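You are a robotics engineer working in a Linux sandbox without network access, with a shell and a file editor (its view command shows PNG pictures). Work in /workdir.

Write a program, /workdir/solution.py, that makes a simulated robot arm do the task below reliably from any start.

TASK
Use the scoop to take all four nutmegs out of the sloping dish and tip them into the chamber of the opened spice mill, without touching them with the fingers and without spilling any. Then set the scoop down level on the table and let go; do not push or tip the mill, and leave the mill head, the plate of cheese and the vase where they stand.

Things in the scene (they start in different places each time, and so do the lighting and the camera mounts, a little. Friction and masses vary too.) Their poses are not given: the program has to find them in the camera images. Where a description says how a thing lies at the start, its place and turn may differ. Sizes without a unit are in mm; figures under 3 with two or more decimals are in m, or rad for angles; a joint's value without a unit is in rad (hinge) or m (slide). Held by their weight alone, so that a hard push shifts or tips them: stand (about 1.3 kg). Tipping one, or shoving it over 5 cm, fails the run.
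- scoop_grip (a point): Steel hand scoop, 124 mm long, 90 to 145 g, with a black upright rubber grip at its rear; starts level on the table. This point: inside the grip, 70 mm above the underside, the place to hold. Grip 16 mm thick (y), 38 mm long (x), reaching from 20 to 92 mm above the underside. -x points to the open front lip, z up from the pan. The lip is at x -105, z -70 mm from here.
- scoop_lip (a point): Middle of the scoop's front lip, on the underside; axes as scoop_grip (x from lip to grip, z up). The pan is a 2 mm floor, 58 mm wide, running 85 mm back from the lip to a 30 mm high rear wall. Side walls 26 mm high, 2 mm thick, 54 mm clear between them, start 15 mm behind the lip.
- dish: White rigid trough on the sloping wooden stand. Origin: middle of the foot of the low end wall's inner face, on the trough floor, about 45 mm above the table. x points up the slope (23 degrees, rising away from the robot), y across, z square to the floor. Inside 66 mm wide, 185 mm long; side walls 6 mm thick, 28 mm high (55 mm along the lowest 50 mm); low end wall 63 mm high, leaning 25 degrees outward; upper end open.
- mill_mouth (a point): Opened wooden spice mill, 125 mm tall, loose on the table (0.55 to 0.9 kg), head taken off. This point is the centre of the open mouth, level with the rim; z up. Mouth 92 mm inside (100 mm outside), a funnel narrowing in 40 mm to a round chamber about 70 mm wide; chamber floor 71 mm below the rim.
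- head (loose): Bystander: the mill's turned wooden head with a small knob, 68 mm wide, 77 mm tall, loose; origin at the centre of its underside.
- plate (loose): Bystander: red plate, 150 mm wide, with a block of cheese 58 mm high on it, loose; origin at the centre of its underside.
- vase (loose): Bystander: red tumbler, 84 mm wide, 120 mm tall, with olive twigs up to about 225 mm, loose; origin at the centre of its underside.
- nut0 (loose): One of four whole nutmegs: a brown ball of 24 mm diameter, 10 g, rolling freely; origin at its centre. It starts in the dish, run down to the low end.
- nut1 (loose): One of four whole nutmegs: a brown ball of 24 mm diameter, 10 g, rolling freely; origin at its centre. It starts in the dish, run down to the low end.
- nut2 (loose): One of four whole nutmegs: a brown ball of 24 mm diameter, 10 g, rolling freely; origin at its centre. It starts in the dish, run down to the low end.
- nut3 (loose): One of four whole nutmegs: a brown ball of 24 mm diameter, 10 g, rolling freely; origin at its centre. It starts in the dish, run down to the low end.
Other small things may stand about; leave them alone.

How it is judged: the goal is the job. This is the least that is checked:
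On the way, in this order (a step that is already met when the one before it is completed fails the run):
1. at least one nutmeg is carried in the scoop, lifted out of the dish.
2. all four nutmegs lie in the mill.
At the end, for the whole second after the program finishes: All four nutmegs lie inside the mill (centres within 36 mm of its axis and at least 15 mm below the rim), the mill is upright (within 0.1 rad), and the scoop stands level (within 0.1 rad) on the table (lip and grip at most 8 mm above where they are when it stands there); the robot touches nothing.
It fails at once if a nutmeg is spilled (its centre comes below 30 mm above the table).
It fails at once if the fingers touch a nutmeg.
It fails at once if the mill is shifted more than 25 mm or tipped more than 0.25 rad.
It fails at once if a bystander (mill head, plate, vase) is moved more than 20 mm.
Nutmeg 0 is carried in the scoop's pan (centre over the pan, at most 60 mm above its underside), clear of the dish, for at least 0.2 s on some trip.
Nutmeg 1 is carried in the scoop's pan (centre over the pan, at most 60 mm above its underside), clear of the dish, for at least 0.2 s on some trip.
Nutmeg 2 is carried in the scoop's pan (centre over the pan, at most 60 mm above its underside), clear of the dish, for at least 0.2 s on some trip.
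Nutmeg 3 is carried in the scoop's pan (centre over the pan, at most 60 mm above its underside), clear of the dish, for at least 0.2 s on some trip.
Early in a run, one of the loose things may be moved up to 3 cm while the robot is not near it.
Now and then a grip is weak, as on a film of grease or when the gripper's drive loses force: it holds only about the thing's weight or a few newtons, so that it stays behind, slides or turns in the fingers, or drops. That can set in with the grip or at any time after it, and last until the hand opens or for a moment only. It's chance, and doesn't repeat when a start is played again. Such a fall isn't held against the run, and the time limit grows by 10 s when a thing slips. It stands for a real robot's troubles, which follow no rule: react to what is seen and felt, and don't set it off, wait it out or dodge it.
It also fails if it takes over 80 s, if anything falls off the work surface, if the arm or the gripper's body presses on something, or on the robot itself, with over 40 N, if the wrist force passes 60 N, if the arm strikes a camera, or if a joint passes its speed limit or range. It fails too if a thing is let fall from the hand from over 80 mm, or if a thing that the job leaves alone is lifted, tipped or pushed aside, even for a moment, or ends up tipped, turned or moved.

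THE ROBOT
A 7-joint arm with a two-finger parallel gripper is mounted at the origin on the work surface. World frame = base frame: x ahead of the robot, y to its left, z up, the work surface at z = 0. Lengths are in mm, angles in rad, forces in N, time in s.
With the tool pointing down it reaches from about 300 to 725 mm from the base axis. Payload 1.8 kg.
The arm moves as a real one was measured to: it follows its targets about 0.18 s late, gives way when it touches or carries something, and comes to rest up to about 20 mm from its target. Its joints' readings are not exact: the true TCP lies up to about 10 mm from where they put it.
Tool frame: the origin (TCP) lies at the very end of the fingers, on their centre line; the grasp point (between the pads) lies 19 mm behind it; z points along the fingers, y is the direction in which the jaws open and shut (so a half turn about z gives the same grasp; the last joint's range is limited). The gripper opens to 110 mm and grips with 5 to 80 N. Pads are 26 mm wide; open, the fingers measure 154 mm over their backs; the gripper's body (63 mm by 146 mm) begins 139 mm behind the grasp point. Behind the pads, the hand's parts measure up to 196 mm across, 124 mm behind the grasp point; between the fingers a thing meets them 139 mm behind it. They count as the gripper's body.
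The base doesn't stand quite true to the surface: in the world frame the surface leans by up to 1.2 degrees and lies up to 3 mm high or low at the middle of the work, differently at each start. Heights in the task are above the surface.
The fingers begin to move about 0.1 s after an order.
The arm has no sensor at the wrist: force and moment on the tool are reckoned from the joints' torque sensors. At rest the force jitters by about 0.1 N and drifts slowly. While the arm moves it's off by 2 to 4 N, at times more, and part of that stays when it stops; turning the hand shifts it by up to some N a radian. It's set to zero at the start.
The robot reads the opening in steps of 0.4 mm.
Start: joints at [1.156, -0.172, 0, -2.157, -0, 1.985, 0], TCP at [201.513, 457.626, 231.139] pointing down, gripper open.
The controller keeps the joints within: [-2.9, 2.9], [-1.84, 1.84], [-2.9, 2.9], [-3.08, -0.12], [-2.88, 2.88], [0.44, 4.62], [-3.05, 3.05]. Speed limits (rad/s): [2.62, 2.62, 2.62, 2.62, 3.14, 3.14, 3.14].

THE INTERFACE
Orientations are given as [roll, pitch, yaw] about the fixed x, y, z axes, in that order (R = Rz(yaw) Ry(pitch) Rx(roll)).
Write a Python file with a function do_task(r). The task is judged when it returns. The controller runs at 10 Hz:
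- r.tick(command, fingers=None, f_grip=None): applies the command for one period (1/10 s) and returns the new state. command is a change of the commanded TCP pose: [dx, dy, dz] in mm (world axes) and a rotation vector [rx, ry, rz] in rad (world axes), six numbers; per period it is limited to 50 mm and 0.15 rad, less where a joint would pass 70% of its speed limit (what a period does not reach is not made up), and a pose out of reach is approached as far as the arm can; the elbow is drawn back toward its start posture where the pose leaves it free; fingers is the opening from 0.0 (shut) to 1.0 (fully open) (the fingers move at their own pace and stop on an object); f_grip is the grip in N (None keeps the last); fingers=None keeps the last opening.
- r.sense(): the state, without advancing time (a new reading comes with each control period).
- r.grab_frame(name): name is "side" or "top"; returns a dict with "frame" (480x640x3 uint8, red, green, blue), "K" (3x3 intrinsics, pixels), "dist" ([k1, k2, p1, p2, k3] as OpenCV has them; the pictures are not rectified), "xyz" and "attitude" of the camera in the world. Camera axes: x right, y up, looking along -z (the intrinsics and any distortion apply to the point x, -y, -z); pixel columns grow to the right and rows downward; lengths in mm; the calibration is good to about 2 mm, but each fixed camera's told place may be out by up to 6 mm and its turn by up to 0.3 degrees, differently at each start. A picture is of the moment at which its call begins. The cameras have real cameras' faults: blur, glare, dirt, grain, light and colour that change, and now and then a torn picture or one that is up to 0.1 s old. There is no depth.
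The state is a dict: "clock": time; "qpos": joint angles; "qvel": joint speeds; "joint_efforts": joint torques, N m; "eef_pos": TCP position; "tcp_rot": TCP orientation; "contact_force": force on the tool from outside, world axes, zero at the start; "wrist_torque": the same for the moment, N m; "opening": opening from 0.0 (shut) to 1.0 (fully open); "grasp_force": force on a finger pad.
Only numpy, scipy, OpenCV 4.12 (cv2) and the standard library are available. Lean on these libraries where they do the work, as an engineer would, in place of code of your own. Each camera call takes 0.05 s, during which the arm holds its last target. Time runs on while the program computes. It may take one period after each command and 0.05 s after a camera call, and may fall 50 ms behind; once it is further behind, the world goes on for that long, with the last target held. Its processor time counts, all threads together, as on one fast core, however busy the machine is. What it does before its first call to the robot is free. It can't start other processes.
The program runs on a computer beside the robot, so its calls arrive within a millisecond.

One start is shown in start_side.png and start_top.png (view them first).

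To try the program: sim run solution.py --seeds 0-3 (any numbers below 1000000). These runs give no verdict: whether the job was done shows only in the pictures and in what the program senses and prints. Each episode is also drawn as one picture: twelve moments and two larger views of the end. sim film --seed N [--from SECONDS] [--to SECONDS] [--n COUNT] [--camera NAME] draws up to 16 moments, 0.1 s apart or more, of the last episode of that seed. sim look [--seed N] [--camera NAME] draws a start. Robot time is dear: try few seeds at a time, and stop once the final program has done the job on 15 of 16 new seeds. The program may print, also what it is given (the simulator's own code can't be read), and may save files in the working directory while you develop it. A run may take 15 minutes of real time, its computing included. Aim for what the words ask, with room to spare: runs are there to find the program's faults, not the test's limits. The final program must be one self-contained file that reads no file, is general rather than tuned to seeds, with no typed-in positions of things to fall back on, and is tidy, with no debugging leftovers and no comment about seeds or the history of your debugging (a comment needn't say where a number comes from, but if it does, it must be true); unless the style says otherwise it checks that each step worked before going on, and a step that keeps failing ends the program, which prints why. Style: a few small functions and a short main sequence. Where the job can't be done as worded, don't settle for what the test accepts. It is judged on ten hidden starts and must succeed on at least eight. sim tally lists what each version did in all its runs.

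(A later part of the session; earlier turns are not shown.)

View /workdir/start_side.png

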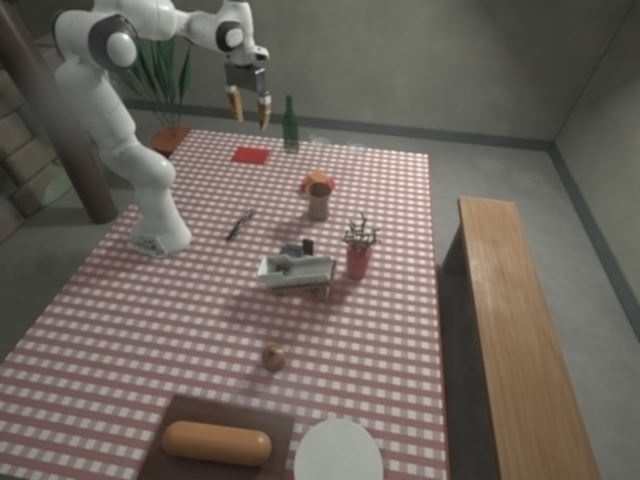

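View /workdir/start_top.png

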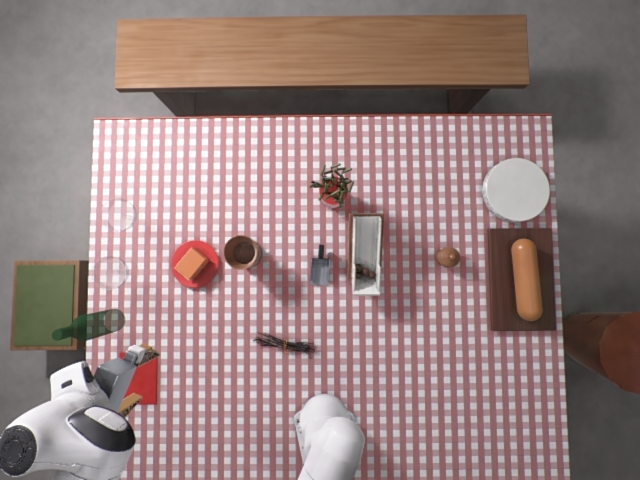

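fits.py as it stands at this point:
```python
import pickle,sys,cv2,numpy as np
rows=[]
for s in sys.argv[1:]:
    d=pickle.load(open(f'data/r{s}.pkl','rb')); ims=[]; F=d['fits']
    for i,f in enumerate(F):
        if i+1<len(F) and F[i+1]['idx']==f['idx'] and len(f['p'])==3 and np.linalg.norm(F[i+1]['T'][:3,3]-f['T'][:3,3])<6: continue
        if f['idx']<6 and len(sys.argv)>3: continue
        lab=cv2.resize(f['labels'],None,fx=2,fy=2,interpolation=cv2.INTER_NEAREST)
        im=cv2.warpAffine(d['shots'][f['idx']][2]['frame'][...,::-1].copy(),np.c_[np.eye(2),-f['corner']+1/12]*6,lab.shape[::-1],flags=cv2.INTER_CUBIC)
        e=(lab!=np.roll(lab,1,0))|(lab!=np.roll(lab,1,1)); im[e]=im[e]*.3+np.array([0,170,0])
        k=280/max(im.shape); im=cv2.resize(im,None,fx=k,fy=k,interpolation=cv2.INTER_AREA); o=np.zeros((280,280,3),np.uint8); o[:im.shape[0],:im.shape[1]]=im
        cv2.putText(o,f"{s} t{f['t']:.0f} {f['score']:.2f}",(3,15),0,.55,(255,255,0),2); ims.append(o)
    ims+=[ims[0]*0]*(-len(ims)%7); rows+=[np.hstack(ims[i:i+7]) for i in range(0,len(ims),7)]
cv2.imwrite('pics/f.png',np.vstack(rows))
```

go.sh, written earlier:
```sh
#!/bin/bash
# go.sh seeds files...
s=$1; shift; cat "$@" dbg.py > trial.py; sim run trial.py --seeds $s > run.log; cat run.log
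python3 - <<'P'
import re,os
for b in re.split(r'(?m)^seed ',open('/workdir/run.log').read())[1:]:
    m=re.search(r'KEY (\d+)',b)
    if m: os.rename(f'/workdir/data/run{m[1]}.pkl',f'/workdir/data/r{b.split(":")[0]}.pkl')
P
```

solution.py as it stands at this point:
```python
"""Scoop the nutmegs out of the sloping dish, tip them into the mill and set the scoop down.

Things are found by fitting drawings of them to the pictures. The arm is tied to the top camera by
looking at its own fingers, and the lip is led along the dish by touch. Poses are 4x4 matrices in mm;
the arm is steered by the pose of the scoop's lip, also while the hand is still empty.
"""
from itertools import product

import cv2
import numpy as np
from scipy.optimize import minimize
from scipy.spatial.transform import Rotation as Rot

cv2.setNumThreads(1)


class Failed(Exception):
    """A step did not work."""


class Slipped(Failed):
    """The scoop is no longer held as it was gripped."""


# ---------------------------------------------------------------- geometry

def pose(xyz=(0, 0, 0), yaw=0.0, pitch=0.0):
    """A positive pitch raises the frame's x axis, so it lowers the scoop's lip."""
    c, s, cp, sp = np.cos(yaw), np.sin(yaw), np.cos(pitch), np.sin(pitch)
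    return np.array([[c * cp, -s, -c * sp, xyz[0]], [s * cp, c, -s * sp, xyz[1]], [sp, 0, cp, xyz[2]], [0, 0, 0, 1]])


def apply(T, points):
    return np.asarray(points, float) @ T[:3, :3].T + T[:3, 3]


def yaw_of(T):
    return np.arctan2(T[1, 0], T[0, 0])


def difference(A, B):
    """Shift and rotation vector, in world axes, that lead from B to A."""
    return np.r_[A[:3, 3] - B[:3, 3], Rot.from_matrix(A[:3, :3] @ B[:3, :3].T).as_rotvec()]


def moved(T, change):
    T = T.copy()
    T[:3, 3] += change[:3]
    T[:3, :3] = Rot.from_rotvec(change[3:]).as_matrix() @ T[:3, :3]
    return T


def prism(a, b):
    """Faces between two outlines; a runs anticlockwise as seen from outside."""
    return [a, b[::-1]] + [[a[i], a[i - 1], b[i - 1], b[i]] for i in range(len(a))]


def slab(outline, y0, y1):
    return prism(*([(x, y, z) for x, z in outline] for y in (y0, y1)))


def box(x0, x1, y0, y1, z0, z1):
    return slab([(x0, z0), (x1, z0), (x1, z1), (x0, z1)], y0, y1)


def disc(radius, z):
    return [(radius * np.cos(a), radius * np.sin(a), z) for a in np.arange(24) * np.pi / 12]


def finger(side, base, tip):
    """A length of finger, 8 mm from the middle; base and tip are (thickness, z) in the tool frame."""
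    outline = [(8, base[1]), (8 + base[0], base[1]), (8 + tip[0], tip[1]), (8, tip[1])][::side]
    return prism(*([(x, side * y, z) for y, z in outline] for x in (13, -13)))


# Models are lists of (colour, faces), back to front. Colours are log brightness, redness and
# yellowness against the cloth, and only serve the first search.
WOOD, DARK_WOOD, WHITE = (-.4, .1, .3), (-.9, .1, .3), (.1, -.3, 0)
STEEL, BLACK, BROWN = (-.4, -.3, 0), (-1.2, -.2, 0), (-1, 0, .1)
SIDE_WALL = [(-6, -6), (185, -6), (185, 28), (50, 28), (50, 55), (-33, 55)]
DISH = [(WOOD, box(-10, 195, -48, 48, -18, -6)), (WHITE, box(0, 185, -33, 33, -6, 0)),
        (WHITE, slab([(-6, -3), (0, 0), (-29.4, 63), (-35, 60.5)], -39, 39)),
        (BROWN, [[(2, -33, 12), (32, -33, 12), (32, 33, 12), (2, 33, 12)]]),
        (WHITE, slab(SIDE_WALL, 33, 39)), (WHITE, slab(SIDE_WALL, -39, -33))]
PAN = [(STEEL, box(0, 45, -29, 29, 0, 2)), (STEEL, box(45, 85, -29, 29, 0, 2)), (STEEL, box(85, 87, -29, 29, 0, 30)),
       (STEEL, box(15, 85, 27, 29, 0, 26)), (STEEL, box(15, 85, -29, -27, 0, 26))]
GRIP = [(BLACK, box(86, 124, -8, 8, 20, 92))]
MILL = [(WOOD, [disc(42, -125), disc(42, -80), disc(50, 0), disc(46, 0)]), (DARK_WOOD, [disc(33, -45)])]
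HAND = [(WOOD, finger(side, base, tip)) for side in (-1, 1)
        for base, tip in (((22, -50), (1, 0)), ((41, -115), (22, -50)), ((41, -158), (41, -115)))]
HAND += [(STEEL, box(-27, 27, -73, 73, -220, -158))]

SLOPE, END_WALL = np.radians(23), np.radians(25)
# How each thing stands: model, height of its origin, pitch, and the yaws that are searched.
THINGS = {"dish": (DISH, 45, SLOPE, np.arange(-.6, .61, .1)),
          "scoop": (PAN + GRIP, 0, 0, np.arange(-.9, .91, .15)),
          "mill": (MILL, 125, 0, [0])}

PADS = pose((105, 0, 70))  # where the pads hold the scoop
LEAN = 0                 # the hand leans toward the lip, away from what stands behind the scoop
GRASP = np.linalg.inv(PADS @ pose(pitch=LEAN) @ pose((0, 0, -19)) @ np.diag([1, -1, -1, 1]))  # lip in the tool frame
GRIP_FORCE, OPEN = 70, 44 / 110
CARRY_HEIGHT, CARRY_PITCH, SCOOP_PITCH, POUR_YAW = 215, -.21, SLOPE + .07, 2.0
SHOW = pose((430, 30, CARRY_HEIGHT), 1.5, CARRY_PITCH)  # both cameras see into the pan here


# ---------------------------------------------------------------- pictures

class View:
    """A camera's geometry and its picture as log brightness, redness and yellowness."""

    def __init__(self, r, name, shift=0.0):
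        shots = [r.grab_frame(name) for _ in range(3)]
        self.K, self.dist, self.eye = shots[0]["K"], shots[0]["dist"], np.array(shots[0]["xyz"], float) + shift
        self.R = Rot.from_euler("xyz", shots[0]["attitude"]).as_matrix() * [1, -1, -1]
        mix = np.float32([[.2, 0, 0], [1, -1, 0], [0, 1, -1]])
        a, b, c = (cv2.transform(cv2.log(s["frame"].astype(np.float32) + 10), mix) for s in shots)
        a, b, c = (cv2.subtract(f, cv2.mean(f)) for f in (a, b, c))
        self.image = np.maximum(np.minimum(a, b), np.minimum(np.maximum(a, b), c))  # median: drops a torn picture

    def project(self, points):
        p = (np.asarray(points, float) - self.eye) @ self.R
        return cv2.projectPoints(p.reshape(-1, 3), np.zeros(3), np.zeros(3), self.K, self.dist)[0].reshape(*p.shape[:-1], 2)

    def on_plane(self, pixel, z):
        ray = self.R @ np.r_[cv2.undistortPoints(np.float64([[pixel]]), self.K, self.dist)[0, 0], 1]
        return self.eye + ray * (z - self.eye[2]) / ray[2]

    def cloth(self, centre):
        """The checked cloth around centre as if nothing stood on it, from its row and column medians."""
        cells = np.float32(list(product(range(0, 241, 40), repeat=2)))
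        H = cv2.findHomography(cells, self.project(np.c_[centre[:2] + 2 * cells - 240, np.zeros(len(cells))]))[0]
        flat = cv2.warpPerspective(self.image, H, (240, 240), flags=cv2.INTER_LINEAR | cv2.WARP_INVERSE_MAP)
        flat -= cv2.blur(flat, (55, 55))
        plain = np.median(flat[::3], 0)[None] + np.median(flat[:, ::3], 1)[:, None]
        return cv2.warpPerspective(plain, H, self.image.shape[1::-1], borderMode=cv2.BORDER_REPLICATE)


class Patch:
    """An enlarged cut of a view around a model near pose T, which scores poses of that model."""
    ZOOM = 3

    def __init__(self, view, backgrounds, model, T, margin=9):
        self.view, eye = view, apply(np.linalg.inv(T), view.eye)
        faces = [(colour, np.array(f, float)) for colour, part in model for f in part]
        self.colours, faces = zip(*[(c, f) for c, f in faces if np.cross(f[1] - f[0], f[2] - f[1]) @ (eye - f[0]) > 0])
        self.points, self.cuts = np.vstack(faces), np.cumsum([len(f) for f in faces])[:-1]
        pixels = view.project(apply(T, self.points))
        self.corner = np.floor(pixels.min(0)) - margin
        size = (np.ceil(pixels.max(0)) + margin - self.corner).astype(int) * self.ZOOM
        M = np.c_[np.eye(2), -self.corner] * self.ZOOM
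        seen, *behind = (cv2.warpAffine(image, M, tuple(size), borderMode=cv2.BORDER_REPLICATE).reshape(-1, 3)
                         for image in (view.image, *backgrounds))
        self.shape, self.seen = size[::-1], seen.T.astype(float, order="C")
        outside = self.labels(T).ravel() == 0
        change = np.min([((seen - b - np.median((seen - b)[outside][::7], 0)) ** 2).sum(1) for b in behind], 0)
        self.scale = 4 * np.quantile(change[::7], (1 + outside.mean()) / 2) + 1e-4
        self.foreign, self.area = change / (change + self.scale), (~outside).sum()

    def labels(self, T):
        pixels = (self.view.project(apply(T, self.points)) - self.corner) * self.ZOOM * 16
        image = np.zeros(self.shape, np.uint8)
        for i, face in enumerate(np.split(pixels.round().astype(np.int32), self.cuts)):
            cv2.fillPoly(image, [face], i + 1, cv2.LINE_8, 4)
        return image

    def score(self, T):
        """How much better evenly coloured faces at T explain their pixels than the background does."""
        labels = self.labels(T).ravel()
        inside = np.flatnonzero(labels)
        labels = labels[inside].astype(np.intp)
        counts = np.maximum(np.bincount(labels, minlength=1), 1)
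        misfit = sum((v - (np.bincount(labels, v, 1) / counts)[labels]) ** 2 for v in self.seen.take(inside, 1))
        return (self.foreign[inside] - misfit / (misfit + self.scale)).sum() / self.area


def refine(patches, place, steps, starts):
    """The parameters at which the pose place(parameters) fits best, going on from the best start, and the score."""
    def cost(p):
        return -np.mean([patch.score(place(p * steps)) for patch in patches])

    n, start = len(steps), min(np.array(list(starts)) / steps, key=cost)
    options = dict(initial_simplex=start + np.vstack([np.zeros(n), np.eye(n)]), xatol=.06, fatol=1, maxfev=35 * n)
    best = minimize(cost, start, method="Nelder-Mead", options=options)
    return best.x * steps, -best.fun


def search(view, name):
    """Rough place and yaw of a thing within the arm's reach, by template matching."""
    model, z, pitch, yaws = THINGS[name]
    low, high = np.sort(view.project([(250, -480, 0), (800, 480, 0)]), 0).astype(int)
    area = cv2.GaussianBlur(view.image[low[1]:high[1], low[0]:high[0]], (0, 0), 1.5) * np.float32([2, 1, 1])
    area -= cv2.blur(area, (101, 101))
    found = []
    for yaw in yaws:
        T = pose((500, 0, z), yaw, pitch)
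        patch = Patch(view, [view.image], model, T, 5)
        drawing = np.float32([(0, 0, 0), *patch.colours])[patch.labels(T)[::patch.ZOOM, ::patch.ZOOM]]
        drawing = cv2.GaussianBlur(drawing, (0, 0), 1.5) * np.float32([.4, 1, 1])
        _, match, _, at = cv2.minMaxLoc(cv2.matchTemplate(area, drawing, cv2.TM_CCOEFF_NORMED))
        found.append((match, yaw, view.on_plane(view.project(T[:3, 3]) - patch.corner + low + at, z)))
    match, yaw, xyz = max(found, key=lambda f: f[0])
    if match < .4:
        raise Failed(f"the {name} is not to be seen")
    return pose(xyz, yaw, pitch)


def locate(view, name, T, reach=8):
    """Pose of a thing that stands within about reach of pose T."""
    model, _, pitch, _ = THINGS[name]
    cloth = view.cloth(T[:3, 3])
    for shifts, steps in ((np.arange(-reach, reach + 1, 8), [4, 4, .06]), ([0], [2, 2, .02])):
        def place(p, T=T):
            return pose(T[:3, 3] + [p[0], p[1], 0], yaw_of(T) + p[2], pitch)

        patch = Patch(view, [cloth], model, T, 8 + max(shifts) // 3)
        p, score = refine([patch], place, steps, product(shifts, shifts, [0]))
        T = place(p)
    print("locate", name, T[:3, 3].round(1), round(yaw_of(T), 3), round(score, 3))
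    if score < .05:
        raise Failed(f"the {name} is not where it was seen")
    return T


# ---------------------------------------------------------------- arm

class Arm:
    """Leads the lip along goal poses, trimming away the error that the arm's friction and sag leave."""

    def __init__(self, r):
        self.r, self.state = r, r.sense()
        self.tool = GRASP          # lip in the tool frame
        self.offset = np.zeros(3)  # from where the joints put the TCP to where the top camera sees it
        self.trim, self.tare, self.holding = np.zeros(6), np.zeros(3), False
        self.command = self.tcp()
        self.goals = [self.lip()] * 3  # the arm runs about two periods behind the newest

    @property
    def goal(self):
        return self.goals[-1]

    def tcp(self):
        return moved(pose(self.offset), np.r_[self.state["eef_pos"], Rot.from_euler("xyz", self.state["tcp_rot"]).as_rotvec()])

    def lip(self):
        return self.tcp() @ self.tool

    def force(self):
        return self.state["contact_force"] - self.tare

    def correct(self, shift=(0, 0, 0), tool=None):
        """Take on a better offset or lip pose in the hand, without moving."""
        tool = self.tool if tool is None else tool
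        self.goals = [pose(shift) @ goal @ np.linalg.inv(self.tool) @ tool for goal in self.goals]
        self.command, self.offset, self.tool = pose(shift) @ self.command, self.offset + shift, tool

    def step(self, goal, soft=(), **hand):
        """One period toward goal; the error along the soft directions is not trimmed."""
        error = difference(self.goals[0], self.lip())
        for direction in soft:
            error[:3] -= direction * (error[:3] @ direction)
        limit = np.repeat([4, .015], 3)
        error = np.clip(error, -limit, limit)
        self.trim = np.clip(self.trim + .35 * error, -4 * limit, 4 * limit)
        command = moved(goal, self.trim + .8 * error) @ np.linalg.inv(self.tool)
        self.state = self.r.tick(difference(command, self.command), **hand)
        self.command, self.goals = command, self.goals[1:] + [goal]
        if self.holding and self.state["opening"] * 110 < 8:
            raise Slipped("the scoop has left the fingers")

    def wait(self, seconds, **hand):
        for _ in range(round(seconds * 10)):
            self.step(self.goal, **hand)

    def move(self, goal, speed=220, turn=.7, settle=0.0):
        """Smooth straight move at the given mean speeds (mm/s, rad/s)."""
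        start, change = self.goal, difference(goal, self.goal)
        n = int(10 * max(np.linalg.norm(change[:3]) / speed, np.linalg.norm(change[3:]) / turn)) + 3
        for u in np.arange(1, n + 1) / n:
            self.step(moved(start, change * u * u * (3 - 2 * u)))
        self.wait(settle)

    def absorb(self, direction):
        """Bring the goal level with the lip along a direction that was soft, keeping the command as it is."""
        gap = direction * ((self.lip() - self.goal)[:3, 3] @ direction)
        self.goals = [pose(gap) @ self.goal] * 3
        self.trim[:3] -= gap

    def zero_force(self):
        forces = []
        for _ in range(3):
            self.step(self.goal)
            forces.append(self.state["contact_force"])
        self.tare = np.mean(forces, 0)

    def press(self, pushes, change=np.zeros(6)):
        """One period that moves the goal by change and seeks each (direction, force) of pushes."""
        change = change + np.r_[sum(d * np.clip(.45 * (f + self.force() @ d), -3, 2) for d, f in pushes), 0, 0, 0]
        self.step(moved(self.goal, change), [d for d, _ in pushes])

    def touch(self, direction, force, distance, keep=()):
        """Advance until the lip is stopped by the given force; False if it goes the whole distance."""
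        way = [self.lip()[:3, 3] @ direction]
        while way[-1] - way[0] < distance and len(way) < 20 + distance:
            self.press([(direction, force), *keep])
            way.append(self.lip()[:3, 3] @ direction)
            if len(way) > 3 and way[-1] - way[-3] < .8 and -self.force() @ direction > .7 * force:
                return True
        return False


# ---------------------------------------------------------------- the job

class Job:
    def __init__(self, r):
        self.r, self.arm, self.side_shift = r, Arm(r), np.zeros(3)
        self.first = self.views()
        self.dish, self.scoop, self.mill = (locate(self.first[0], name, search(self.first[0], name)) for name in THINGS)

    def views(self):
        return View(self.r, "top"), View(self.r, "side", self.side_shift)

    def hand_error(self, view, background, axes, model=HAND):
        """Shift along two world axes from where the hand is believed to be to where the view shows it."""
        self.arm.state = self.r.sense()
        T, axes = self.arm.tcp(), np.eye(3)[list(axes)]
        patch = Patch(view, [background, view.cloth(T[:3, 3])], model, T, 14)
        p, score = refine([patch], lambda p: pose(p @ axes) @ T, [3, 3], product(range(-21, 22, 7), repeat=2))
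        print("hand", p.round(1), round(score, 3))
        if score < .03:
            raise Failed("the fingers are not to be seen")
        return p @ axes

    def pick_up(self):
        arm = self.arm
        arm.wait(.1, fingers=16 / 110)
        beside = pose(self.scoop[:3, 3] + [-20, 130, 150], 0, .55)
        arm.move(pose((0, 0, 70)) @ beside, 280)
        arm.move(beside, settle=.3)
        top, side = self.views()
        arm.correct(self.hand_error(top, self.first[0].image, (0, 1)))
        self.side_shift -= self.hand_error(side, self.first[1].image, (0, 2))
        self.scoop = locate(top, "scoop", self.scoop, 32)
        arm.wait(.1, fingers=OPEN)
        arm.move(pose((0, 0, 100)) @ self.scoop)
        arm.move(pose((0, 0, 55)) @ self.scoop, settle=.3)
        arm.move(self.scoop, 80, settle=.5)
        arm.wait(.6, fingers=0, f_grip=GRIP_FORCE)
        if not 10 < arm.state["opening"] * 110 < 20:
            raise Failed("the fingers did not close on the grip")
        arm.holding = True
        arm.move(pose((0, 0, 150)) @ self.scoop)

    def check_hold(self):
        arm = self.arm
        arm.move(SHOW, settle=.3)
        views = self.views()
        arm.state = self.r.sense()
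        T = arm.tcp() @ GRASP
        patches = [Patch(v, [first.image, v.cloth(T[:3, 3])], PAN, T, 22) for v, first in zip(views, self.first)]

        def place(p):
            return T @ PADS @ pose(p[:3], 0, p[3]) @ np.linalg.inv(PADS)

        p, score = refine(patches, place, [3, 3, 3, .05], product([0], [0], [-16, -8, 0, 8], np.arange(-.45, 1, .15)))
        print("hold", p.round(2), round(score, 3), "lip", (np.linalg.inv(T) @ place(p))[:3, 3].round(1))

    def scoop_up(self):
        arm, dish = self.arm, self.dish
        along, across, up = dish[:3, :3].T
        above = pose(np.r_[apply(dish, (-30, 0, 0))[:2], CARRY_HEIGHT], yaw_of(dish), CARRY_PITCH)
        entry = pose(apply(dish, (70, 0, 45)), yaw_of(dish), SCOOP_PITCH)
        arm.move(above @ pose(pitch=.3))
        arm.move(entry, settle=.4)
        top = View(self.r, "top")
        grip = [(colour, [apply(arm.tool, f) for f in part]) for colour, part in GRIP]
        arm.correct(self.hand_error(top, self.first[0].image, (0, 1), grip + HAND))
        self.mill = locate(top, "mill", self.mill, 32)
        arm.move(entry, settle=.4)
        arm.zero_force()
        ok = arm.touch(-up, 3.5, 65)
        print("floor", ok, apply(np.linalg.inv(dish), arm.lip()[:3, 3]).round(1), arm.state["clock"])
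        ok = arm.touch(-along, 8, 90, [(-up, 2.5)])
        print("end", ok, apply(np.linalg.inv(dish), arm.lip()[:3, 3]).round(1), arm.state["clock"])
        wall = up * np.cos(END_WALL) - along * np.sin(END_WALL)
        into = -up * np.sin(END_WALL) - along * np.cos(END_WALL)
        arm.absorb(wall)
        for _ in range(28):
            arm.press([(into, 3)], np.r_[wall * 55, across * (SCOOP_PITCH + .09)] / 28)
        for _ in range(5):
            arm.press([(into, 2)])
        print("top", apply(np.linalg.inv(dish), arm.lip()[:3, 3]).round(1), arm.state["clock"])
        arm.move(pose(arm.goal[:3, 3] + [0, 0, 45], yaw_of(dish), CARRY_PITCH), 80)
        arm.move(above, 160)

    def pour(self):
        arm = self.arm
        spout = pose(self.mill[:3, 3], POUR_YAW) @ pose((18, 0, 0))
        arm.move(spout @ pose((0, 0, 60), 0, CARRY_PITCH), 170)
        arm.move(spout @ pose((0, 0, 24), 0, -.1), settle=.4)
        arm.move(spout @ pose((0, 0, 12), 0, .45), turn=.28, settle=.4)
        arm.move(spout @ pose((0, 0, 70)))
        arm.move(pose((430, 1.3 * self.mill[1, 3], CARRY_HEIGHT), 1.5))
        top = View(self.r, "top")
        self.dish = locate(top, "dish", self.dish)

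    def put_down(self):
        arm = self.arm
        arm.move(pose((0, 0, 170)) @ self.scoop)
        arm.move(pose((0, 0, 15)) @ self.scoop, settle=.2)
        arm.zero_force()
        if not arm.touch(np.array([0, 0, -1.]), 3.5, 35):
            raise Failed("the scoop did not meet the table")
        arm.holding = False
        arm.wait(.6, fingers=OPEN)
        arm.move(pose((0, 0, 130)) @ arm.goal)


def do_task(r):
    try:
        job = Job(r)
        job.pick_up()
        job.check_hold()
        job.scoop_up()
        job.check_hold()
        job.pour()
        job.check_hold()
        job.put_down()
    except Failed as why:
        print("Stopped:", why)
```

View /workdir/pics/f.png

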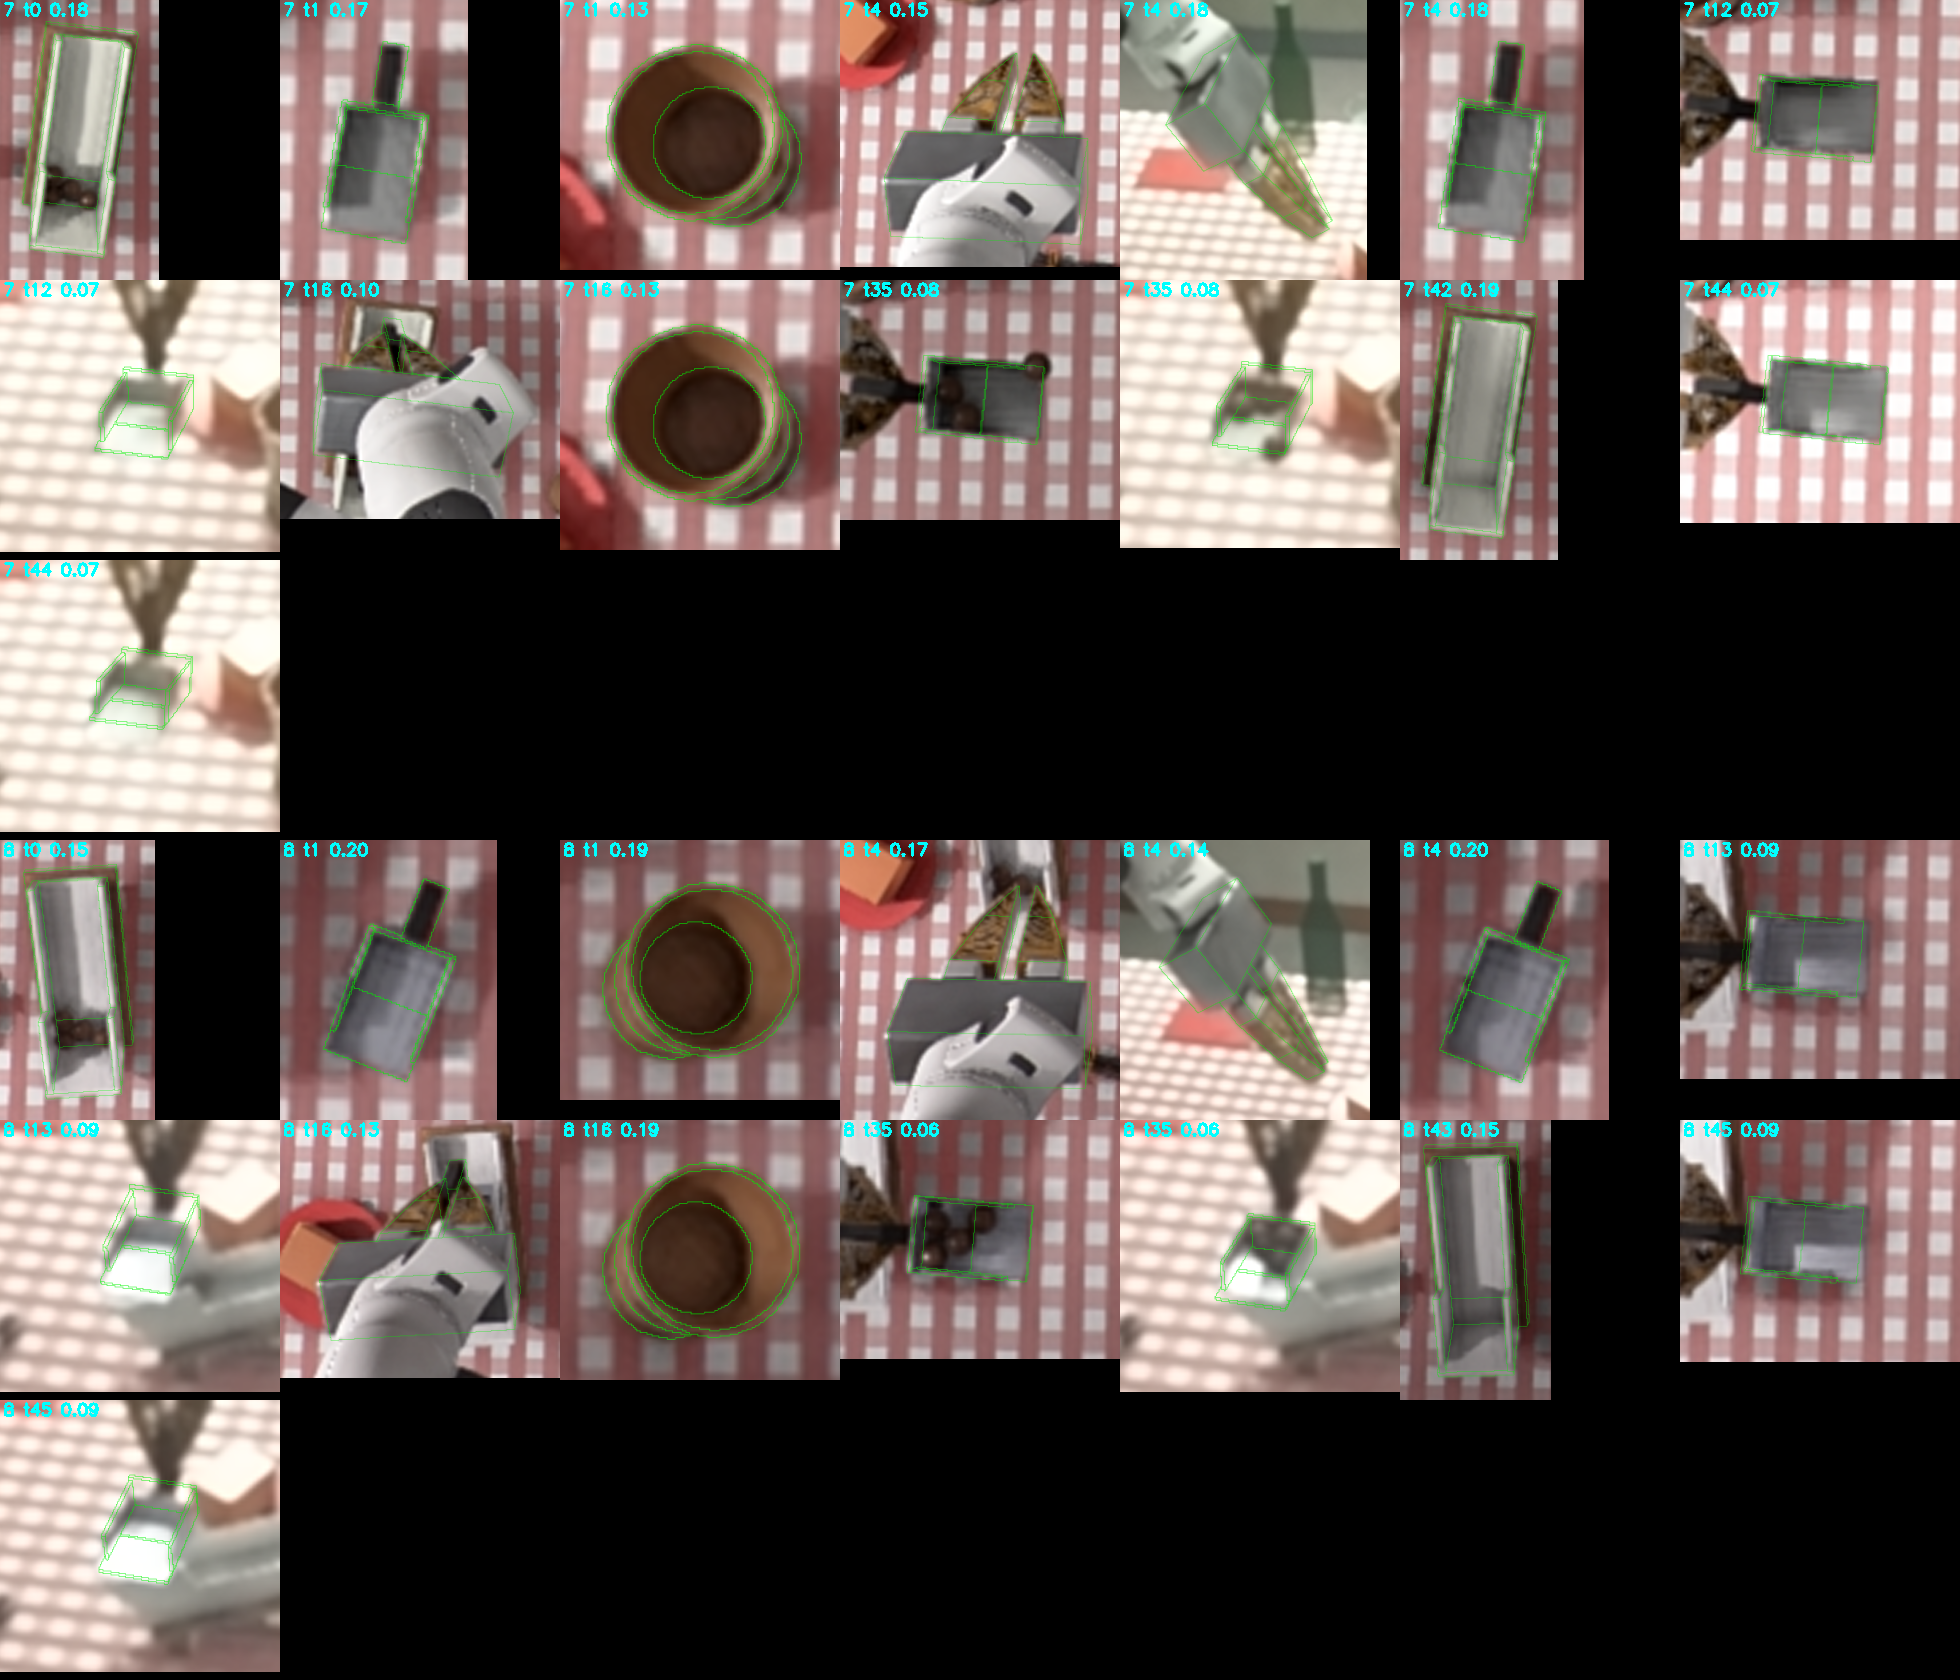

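```bash
cd /workdir; python3 - <<'E'
s=open('solution.py').read()
a=s.index('    def press(self');b=s.index('# ---------------------------------------------------------------- the job')
s=s[:a]+'''    def press(self, pushes, change=np.zeros(6), speed=25):
        """One period that moves the goal by change, seeks each (direction, force) and yields to side loads."""
        force, side = self.force(), self.goal[:3, 1]
        shift = sum(d * np.clip(.45 * (f + force @ d), -3, speed / 10) for d, f in pushes)
        if all(abs(d @ side) < .5 for d, _ in pushes):
            shift = shift + side * .3 * (force @ side - np.clip(force @ side, -2, 2))
        self.step(moved(self.goal, change + np.r_[shift, 0, 0, 0]), [d for d, _ in pushes])

    def touch(self, direction, force, distance, keep=(), speed=25):
        """Advance until the lip stands against the given force; False if it goes the whole distance."""
        way = [self.lip()[:3, 3] @ direction]
        while way[-1] - way[0] < distance and len(way) < 20 + distance:
            self.press([(direction, force + 2.5), *keep], speed=speed)
            way.append(self.lip()[:3, 3] @ direction)
            if len(way) > 3 and way[-1] - way[-3] < .8 and -self.force() @ direction > force:
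                return True
        return False


'''+s[b:]
a=s.index('        arm.move(entry, settle=.4)\n        arm.zero_force()');b=s.index('        arm.move(pose(arm.goal[:3, 3] + [0, 0, 45]')
s=s[:a]+'''        for aside in (0, 5, -5, 10, -10):
            arm.move(pose(aside * across) @ entry, settle=.2)
            arm.zero_force()
            ok = arm.touch(-up, 3, 60)
            print("floor", ok, apply(np.linalg.inv(dish), arm.lip()[:3, 3]).round(1), arm.state["clock"])
            if ok and apply(np.linalg.inv(dish), arm.lip()[:3, 3])[2] < 14:
                break
        else:
            raise Failed("the scoop does not go into the dish")
        ok = arm.touch(-along, 6, 90, [(-up, 2.5)], 30)
        print("end", ok, apply(np.linalg.inv(dish), arm.lip()[:3, 3]).round(1), arm.state["clock"])
        wall = up * np.cos(END_WALL) - along * np.sin(END_WALL)
        into = -up * np.sin(END_WALL) - along * np.cos(END_WALL)
        arm.absorb(wall)
        for _ in range(25):
            arm.press([(into, 3)], np.r_[wall * 55, across * (SCOOP_PITCH + .1)] / 25)
        for _ in range(3):
            arm.press([(into, 1)])
        print("top", apply(np.linalg.inv(dish), arm.lip()[:3, 3]).round(1), arm.state["clock"])
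        walls = []
        for side in (-across, across):
            ok = arm.touch(side, 2, 11, [(into, .5)])
            walls.append(arm.lip()[:3, 3])
            print("side", ok, apply(np.linalg.inv(dish), arm.lip()[:3, 3]).round(1), arm.state["clock"])
        arm.absorb(across)
        arm.absorb(into)
        arm.move(pose(np.mean(walls, 0) - 3 * into, yaw_of(dish), -.12))
'''+s[b:]
s=s.replace(".35 * error",".27 * error").replace("turn=.7,","turn=.85,").replace("(70, 0, 45)","(66, 0, 42)")
s=s.replace("arm.touch(np.array([0, 0, -1.]), 3.5, 35)","arm.touch(np.array([0, 0, -1.]), 2.5, 35, speed=15)")
s=s.replace("        arm.move(spout @ pose((0, 0, 70)))\n","        self.views()\n        arm.move(spout @ pose((0, 0, 70)))\n")
s=s.replace("        arm.move(pose((0, 0, 130)) @ arm.goal)\n","        arm.move(pose((0, 0, 130)) @ arm.goal)\n        self.views()\n")
open('solution.py','w').write(s)
E
./go.sh 0-5 solution.py | grep -v 'locate\|drawn'; python3 fits.py 0 1 2 3 4 5
```

View /workdir/pics/f.png

```text
seed 0: ran (8.87 s, 0.47 s of it while the program computed)
  peaks (forces smoothed over 0.04 s; joint_speed as a share of its limit): {'wrist_N': 22.45, 'joint_speed': 0.48}
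  printed:
    hand [-1.  -5.5] 0.138
    hand [-5.   3.4] 0.157
    Stopped: the fingers did not close on the grip
    KEY 446103 end 7.6
seed 1: ran (47.96 s, 1.06 s of it while the program computed)
  peaks (forces smoothed over 0.04 s; joint_speed as a share of its limit): {'wrist_N': 6.46, 'joint_speed': 0.53}
  printed:
    hand [-8.7  3.5] 0.157
    hand [  2.5 -10.1] 0.183
    hold [-1.71 -0.79 10.48  0.11] 0.116 lip [ 6.9 -0.8 -1. ]
    hand [-0.6 10.7] 0.098
    floor True [66.8 -0.1 -1.7] 17.6583
    end True [ 7.2 -0.4 -0.5] 21.1583
    top [-24.2   1.2  44.2] 23.9583
    side True [-24.4   1.   45.1] 24.4583
    side True [-16.3   4.9  49.9] 25.8583
    hold [-3.03  1.94 -3.68 -0.01] 0.087 lip [-3.7  1.9 -2.6]
    hold [-2.56  0.82 -4.86  0.01] 0.111 lip [-2.2  0.8 -5.4]
    KEY 448962 end 46.6
seed 2: ran (29.99 s, 0.84 s of it while the program computed)
  peaks (forces smoothed over 0.04 s; joint_speed as a share of its limit): {'wrist_N': 7.49, 'joint_speed': 0.53}
  printed:
    hand [-0.6 -5.8] 0.146
    hand [4.  3.6] 0.133
    hold [-0.09 -1.84 11.94  0.1 ] 0.096 lip [ 7.3 -1.8  2. ]
    hand [-44.5  10.4] 0.115
    floor True [66.1 -0.7 18.4] 17.6917
    floor True [64.9  3.8 19.3] 20.3917
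    floor True [63.9 -1.9 19. ] 23.1917
    floor True [65.7  4.3 19.3] 25.7917
    floor True [63.3 -2.2 18.4] 28.6917
    Stopped: the scoop does not go into the dish
    KEY 435170 end 28.7
seed 3: ran (46.86 s, 1.16 s of it while the program computed)
  peaks (forces smoothed over 0.04 s; joint_speed as a share of its limit): {'wrist_N': 5.93, 'joint_speed': 0.54}
  printed:
    hand [-6.  -6.4] 0.156
    hand [ 7.  -2.9] 0.134
    hold [-3.39 -1.92  2.63  0.02] 0.095 lip [-1.7 -1.9  0.2]
    hand [0.9 4.7] 0.105
    floor True [66.2 -0.4  0. ] 17.65
    end True [ 9.6 -2.1  0.3] 21.45
    top [-18.1  -1.4  45. ] 24.25
    side True [-18.7  -2.4  45.8] 24.95
    side True [-19.   -1.4  47.3] 25.75
    hold [-1.86  2.56 -7.74 -0.09] 0.083 lip [-7.7  2.6  1.8]
    hold [-11.56   1.08   2.82   0.05] 0.096 lip [-7.9  1.1 -2.4]
    KEY 427659 end 45.5
seed 4: ran (53.5 s, 1.1 s of it while the program computed)
  peaks (forces smoothed over 0.04 s; joint_speed as a share of its limit): {'wrist_N': 7.83, 'joint_speed': 0.54}
  printed:
    hand [-7.4 -7.7] 0.154
    hand [-0.   2.9] 0.119
    hold [ 3.73  1.   10.93  0.21] 0.077 lip [20.4  1.  -9.2]
    hand [-40.7   9.6] 0.123
    floor True [64.  -0.8 38.9] 16.4583
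    floor True [63.9  4.4 11.8] 19.0583
    end True [-9.2  5.4 13.3] 23.9583
    top [-39.9   0.4  55.3] 26.7583
    side True [-34.3  -4.9  62.4] 28.8583
    side True [-34.5   0.2  64.5] 30.9583
    hold [-37.19 -41.19  78.75   1.29] 0.088 lip [105.5 -41.2  28.3]
    hold [-65.51 -39.28  58.99   1.72] 0.09 lip [124.8 -39.3  36. ]
    KEY 444035 end 52.2
seed 5: ran (25.67 s, 0.82 s of it while the program computed)
  peaks (forces smoothed over 0.04 s; joint_speed as a share of its limit): {'wrist_N': 18.2, 'joint_speed': 0.48}
  printed:
    hand [-5.8 -6.2] 0.149
    hand [1.  0.1] 0.155
    hold [-14.1    7.08  -3.87  -0.08] 0.096 lip [-19.2   7.1   4.5]
    hand [-1.1 11. ] 0.113
    floor True [67.2  2.5 39.5] 16.575
    floor True [70.6  3.1 34. ] 18.875
    floor True [65.2 -6.7 35.5] 20.875
    floor True [67.1  0.6 36.6] 22.675
    floor True [65.8 -5.7 34.9] 24.375
    Stopped: the scoop does not go into the dish
    KEY 438584 end 24.4
6 run
```

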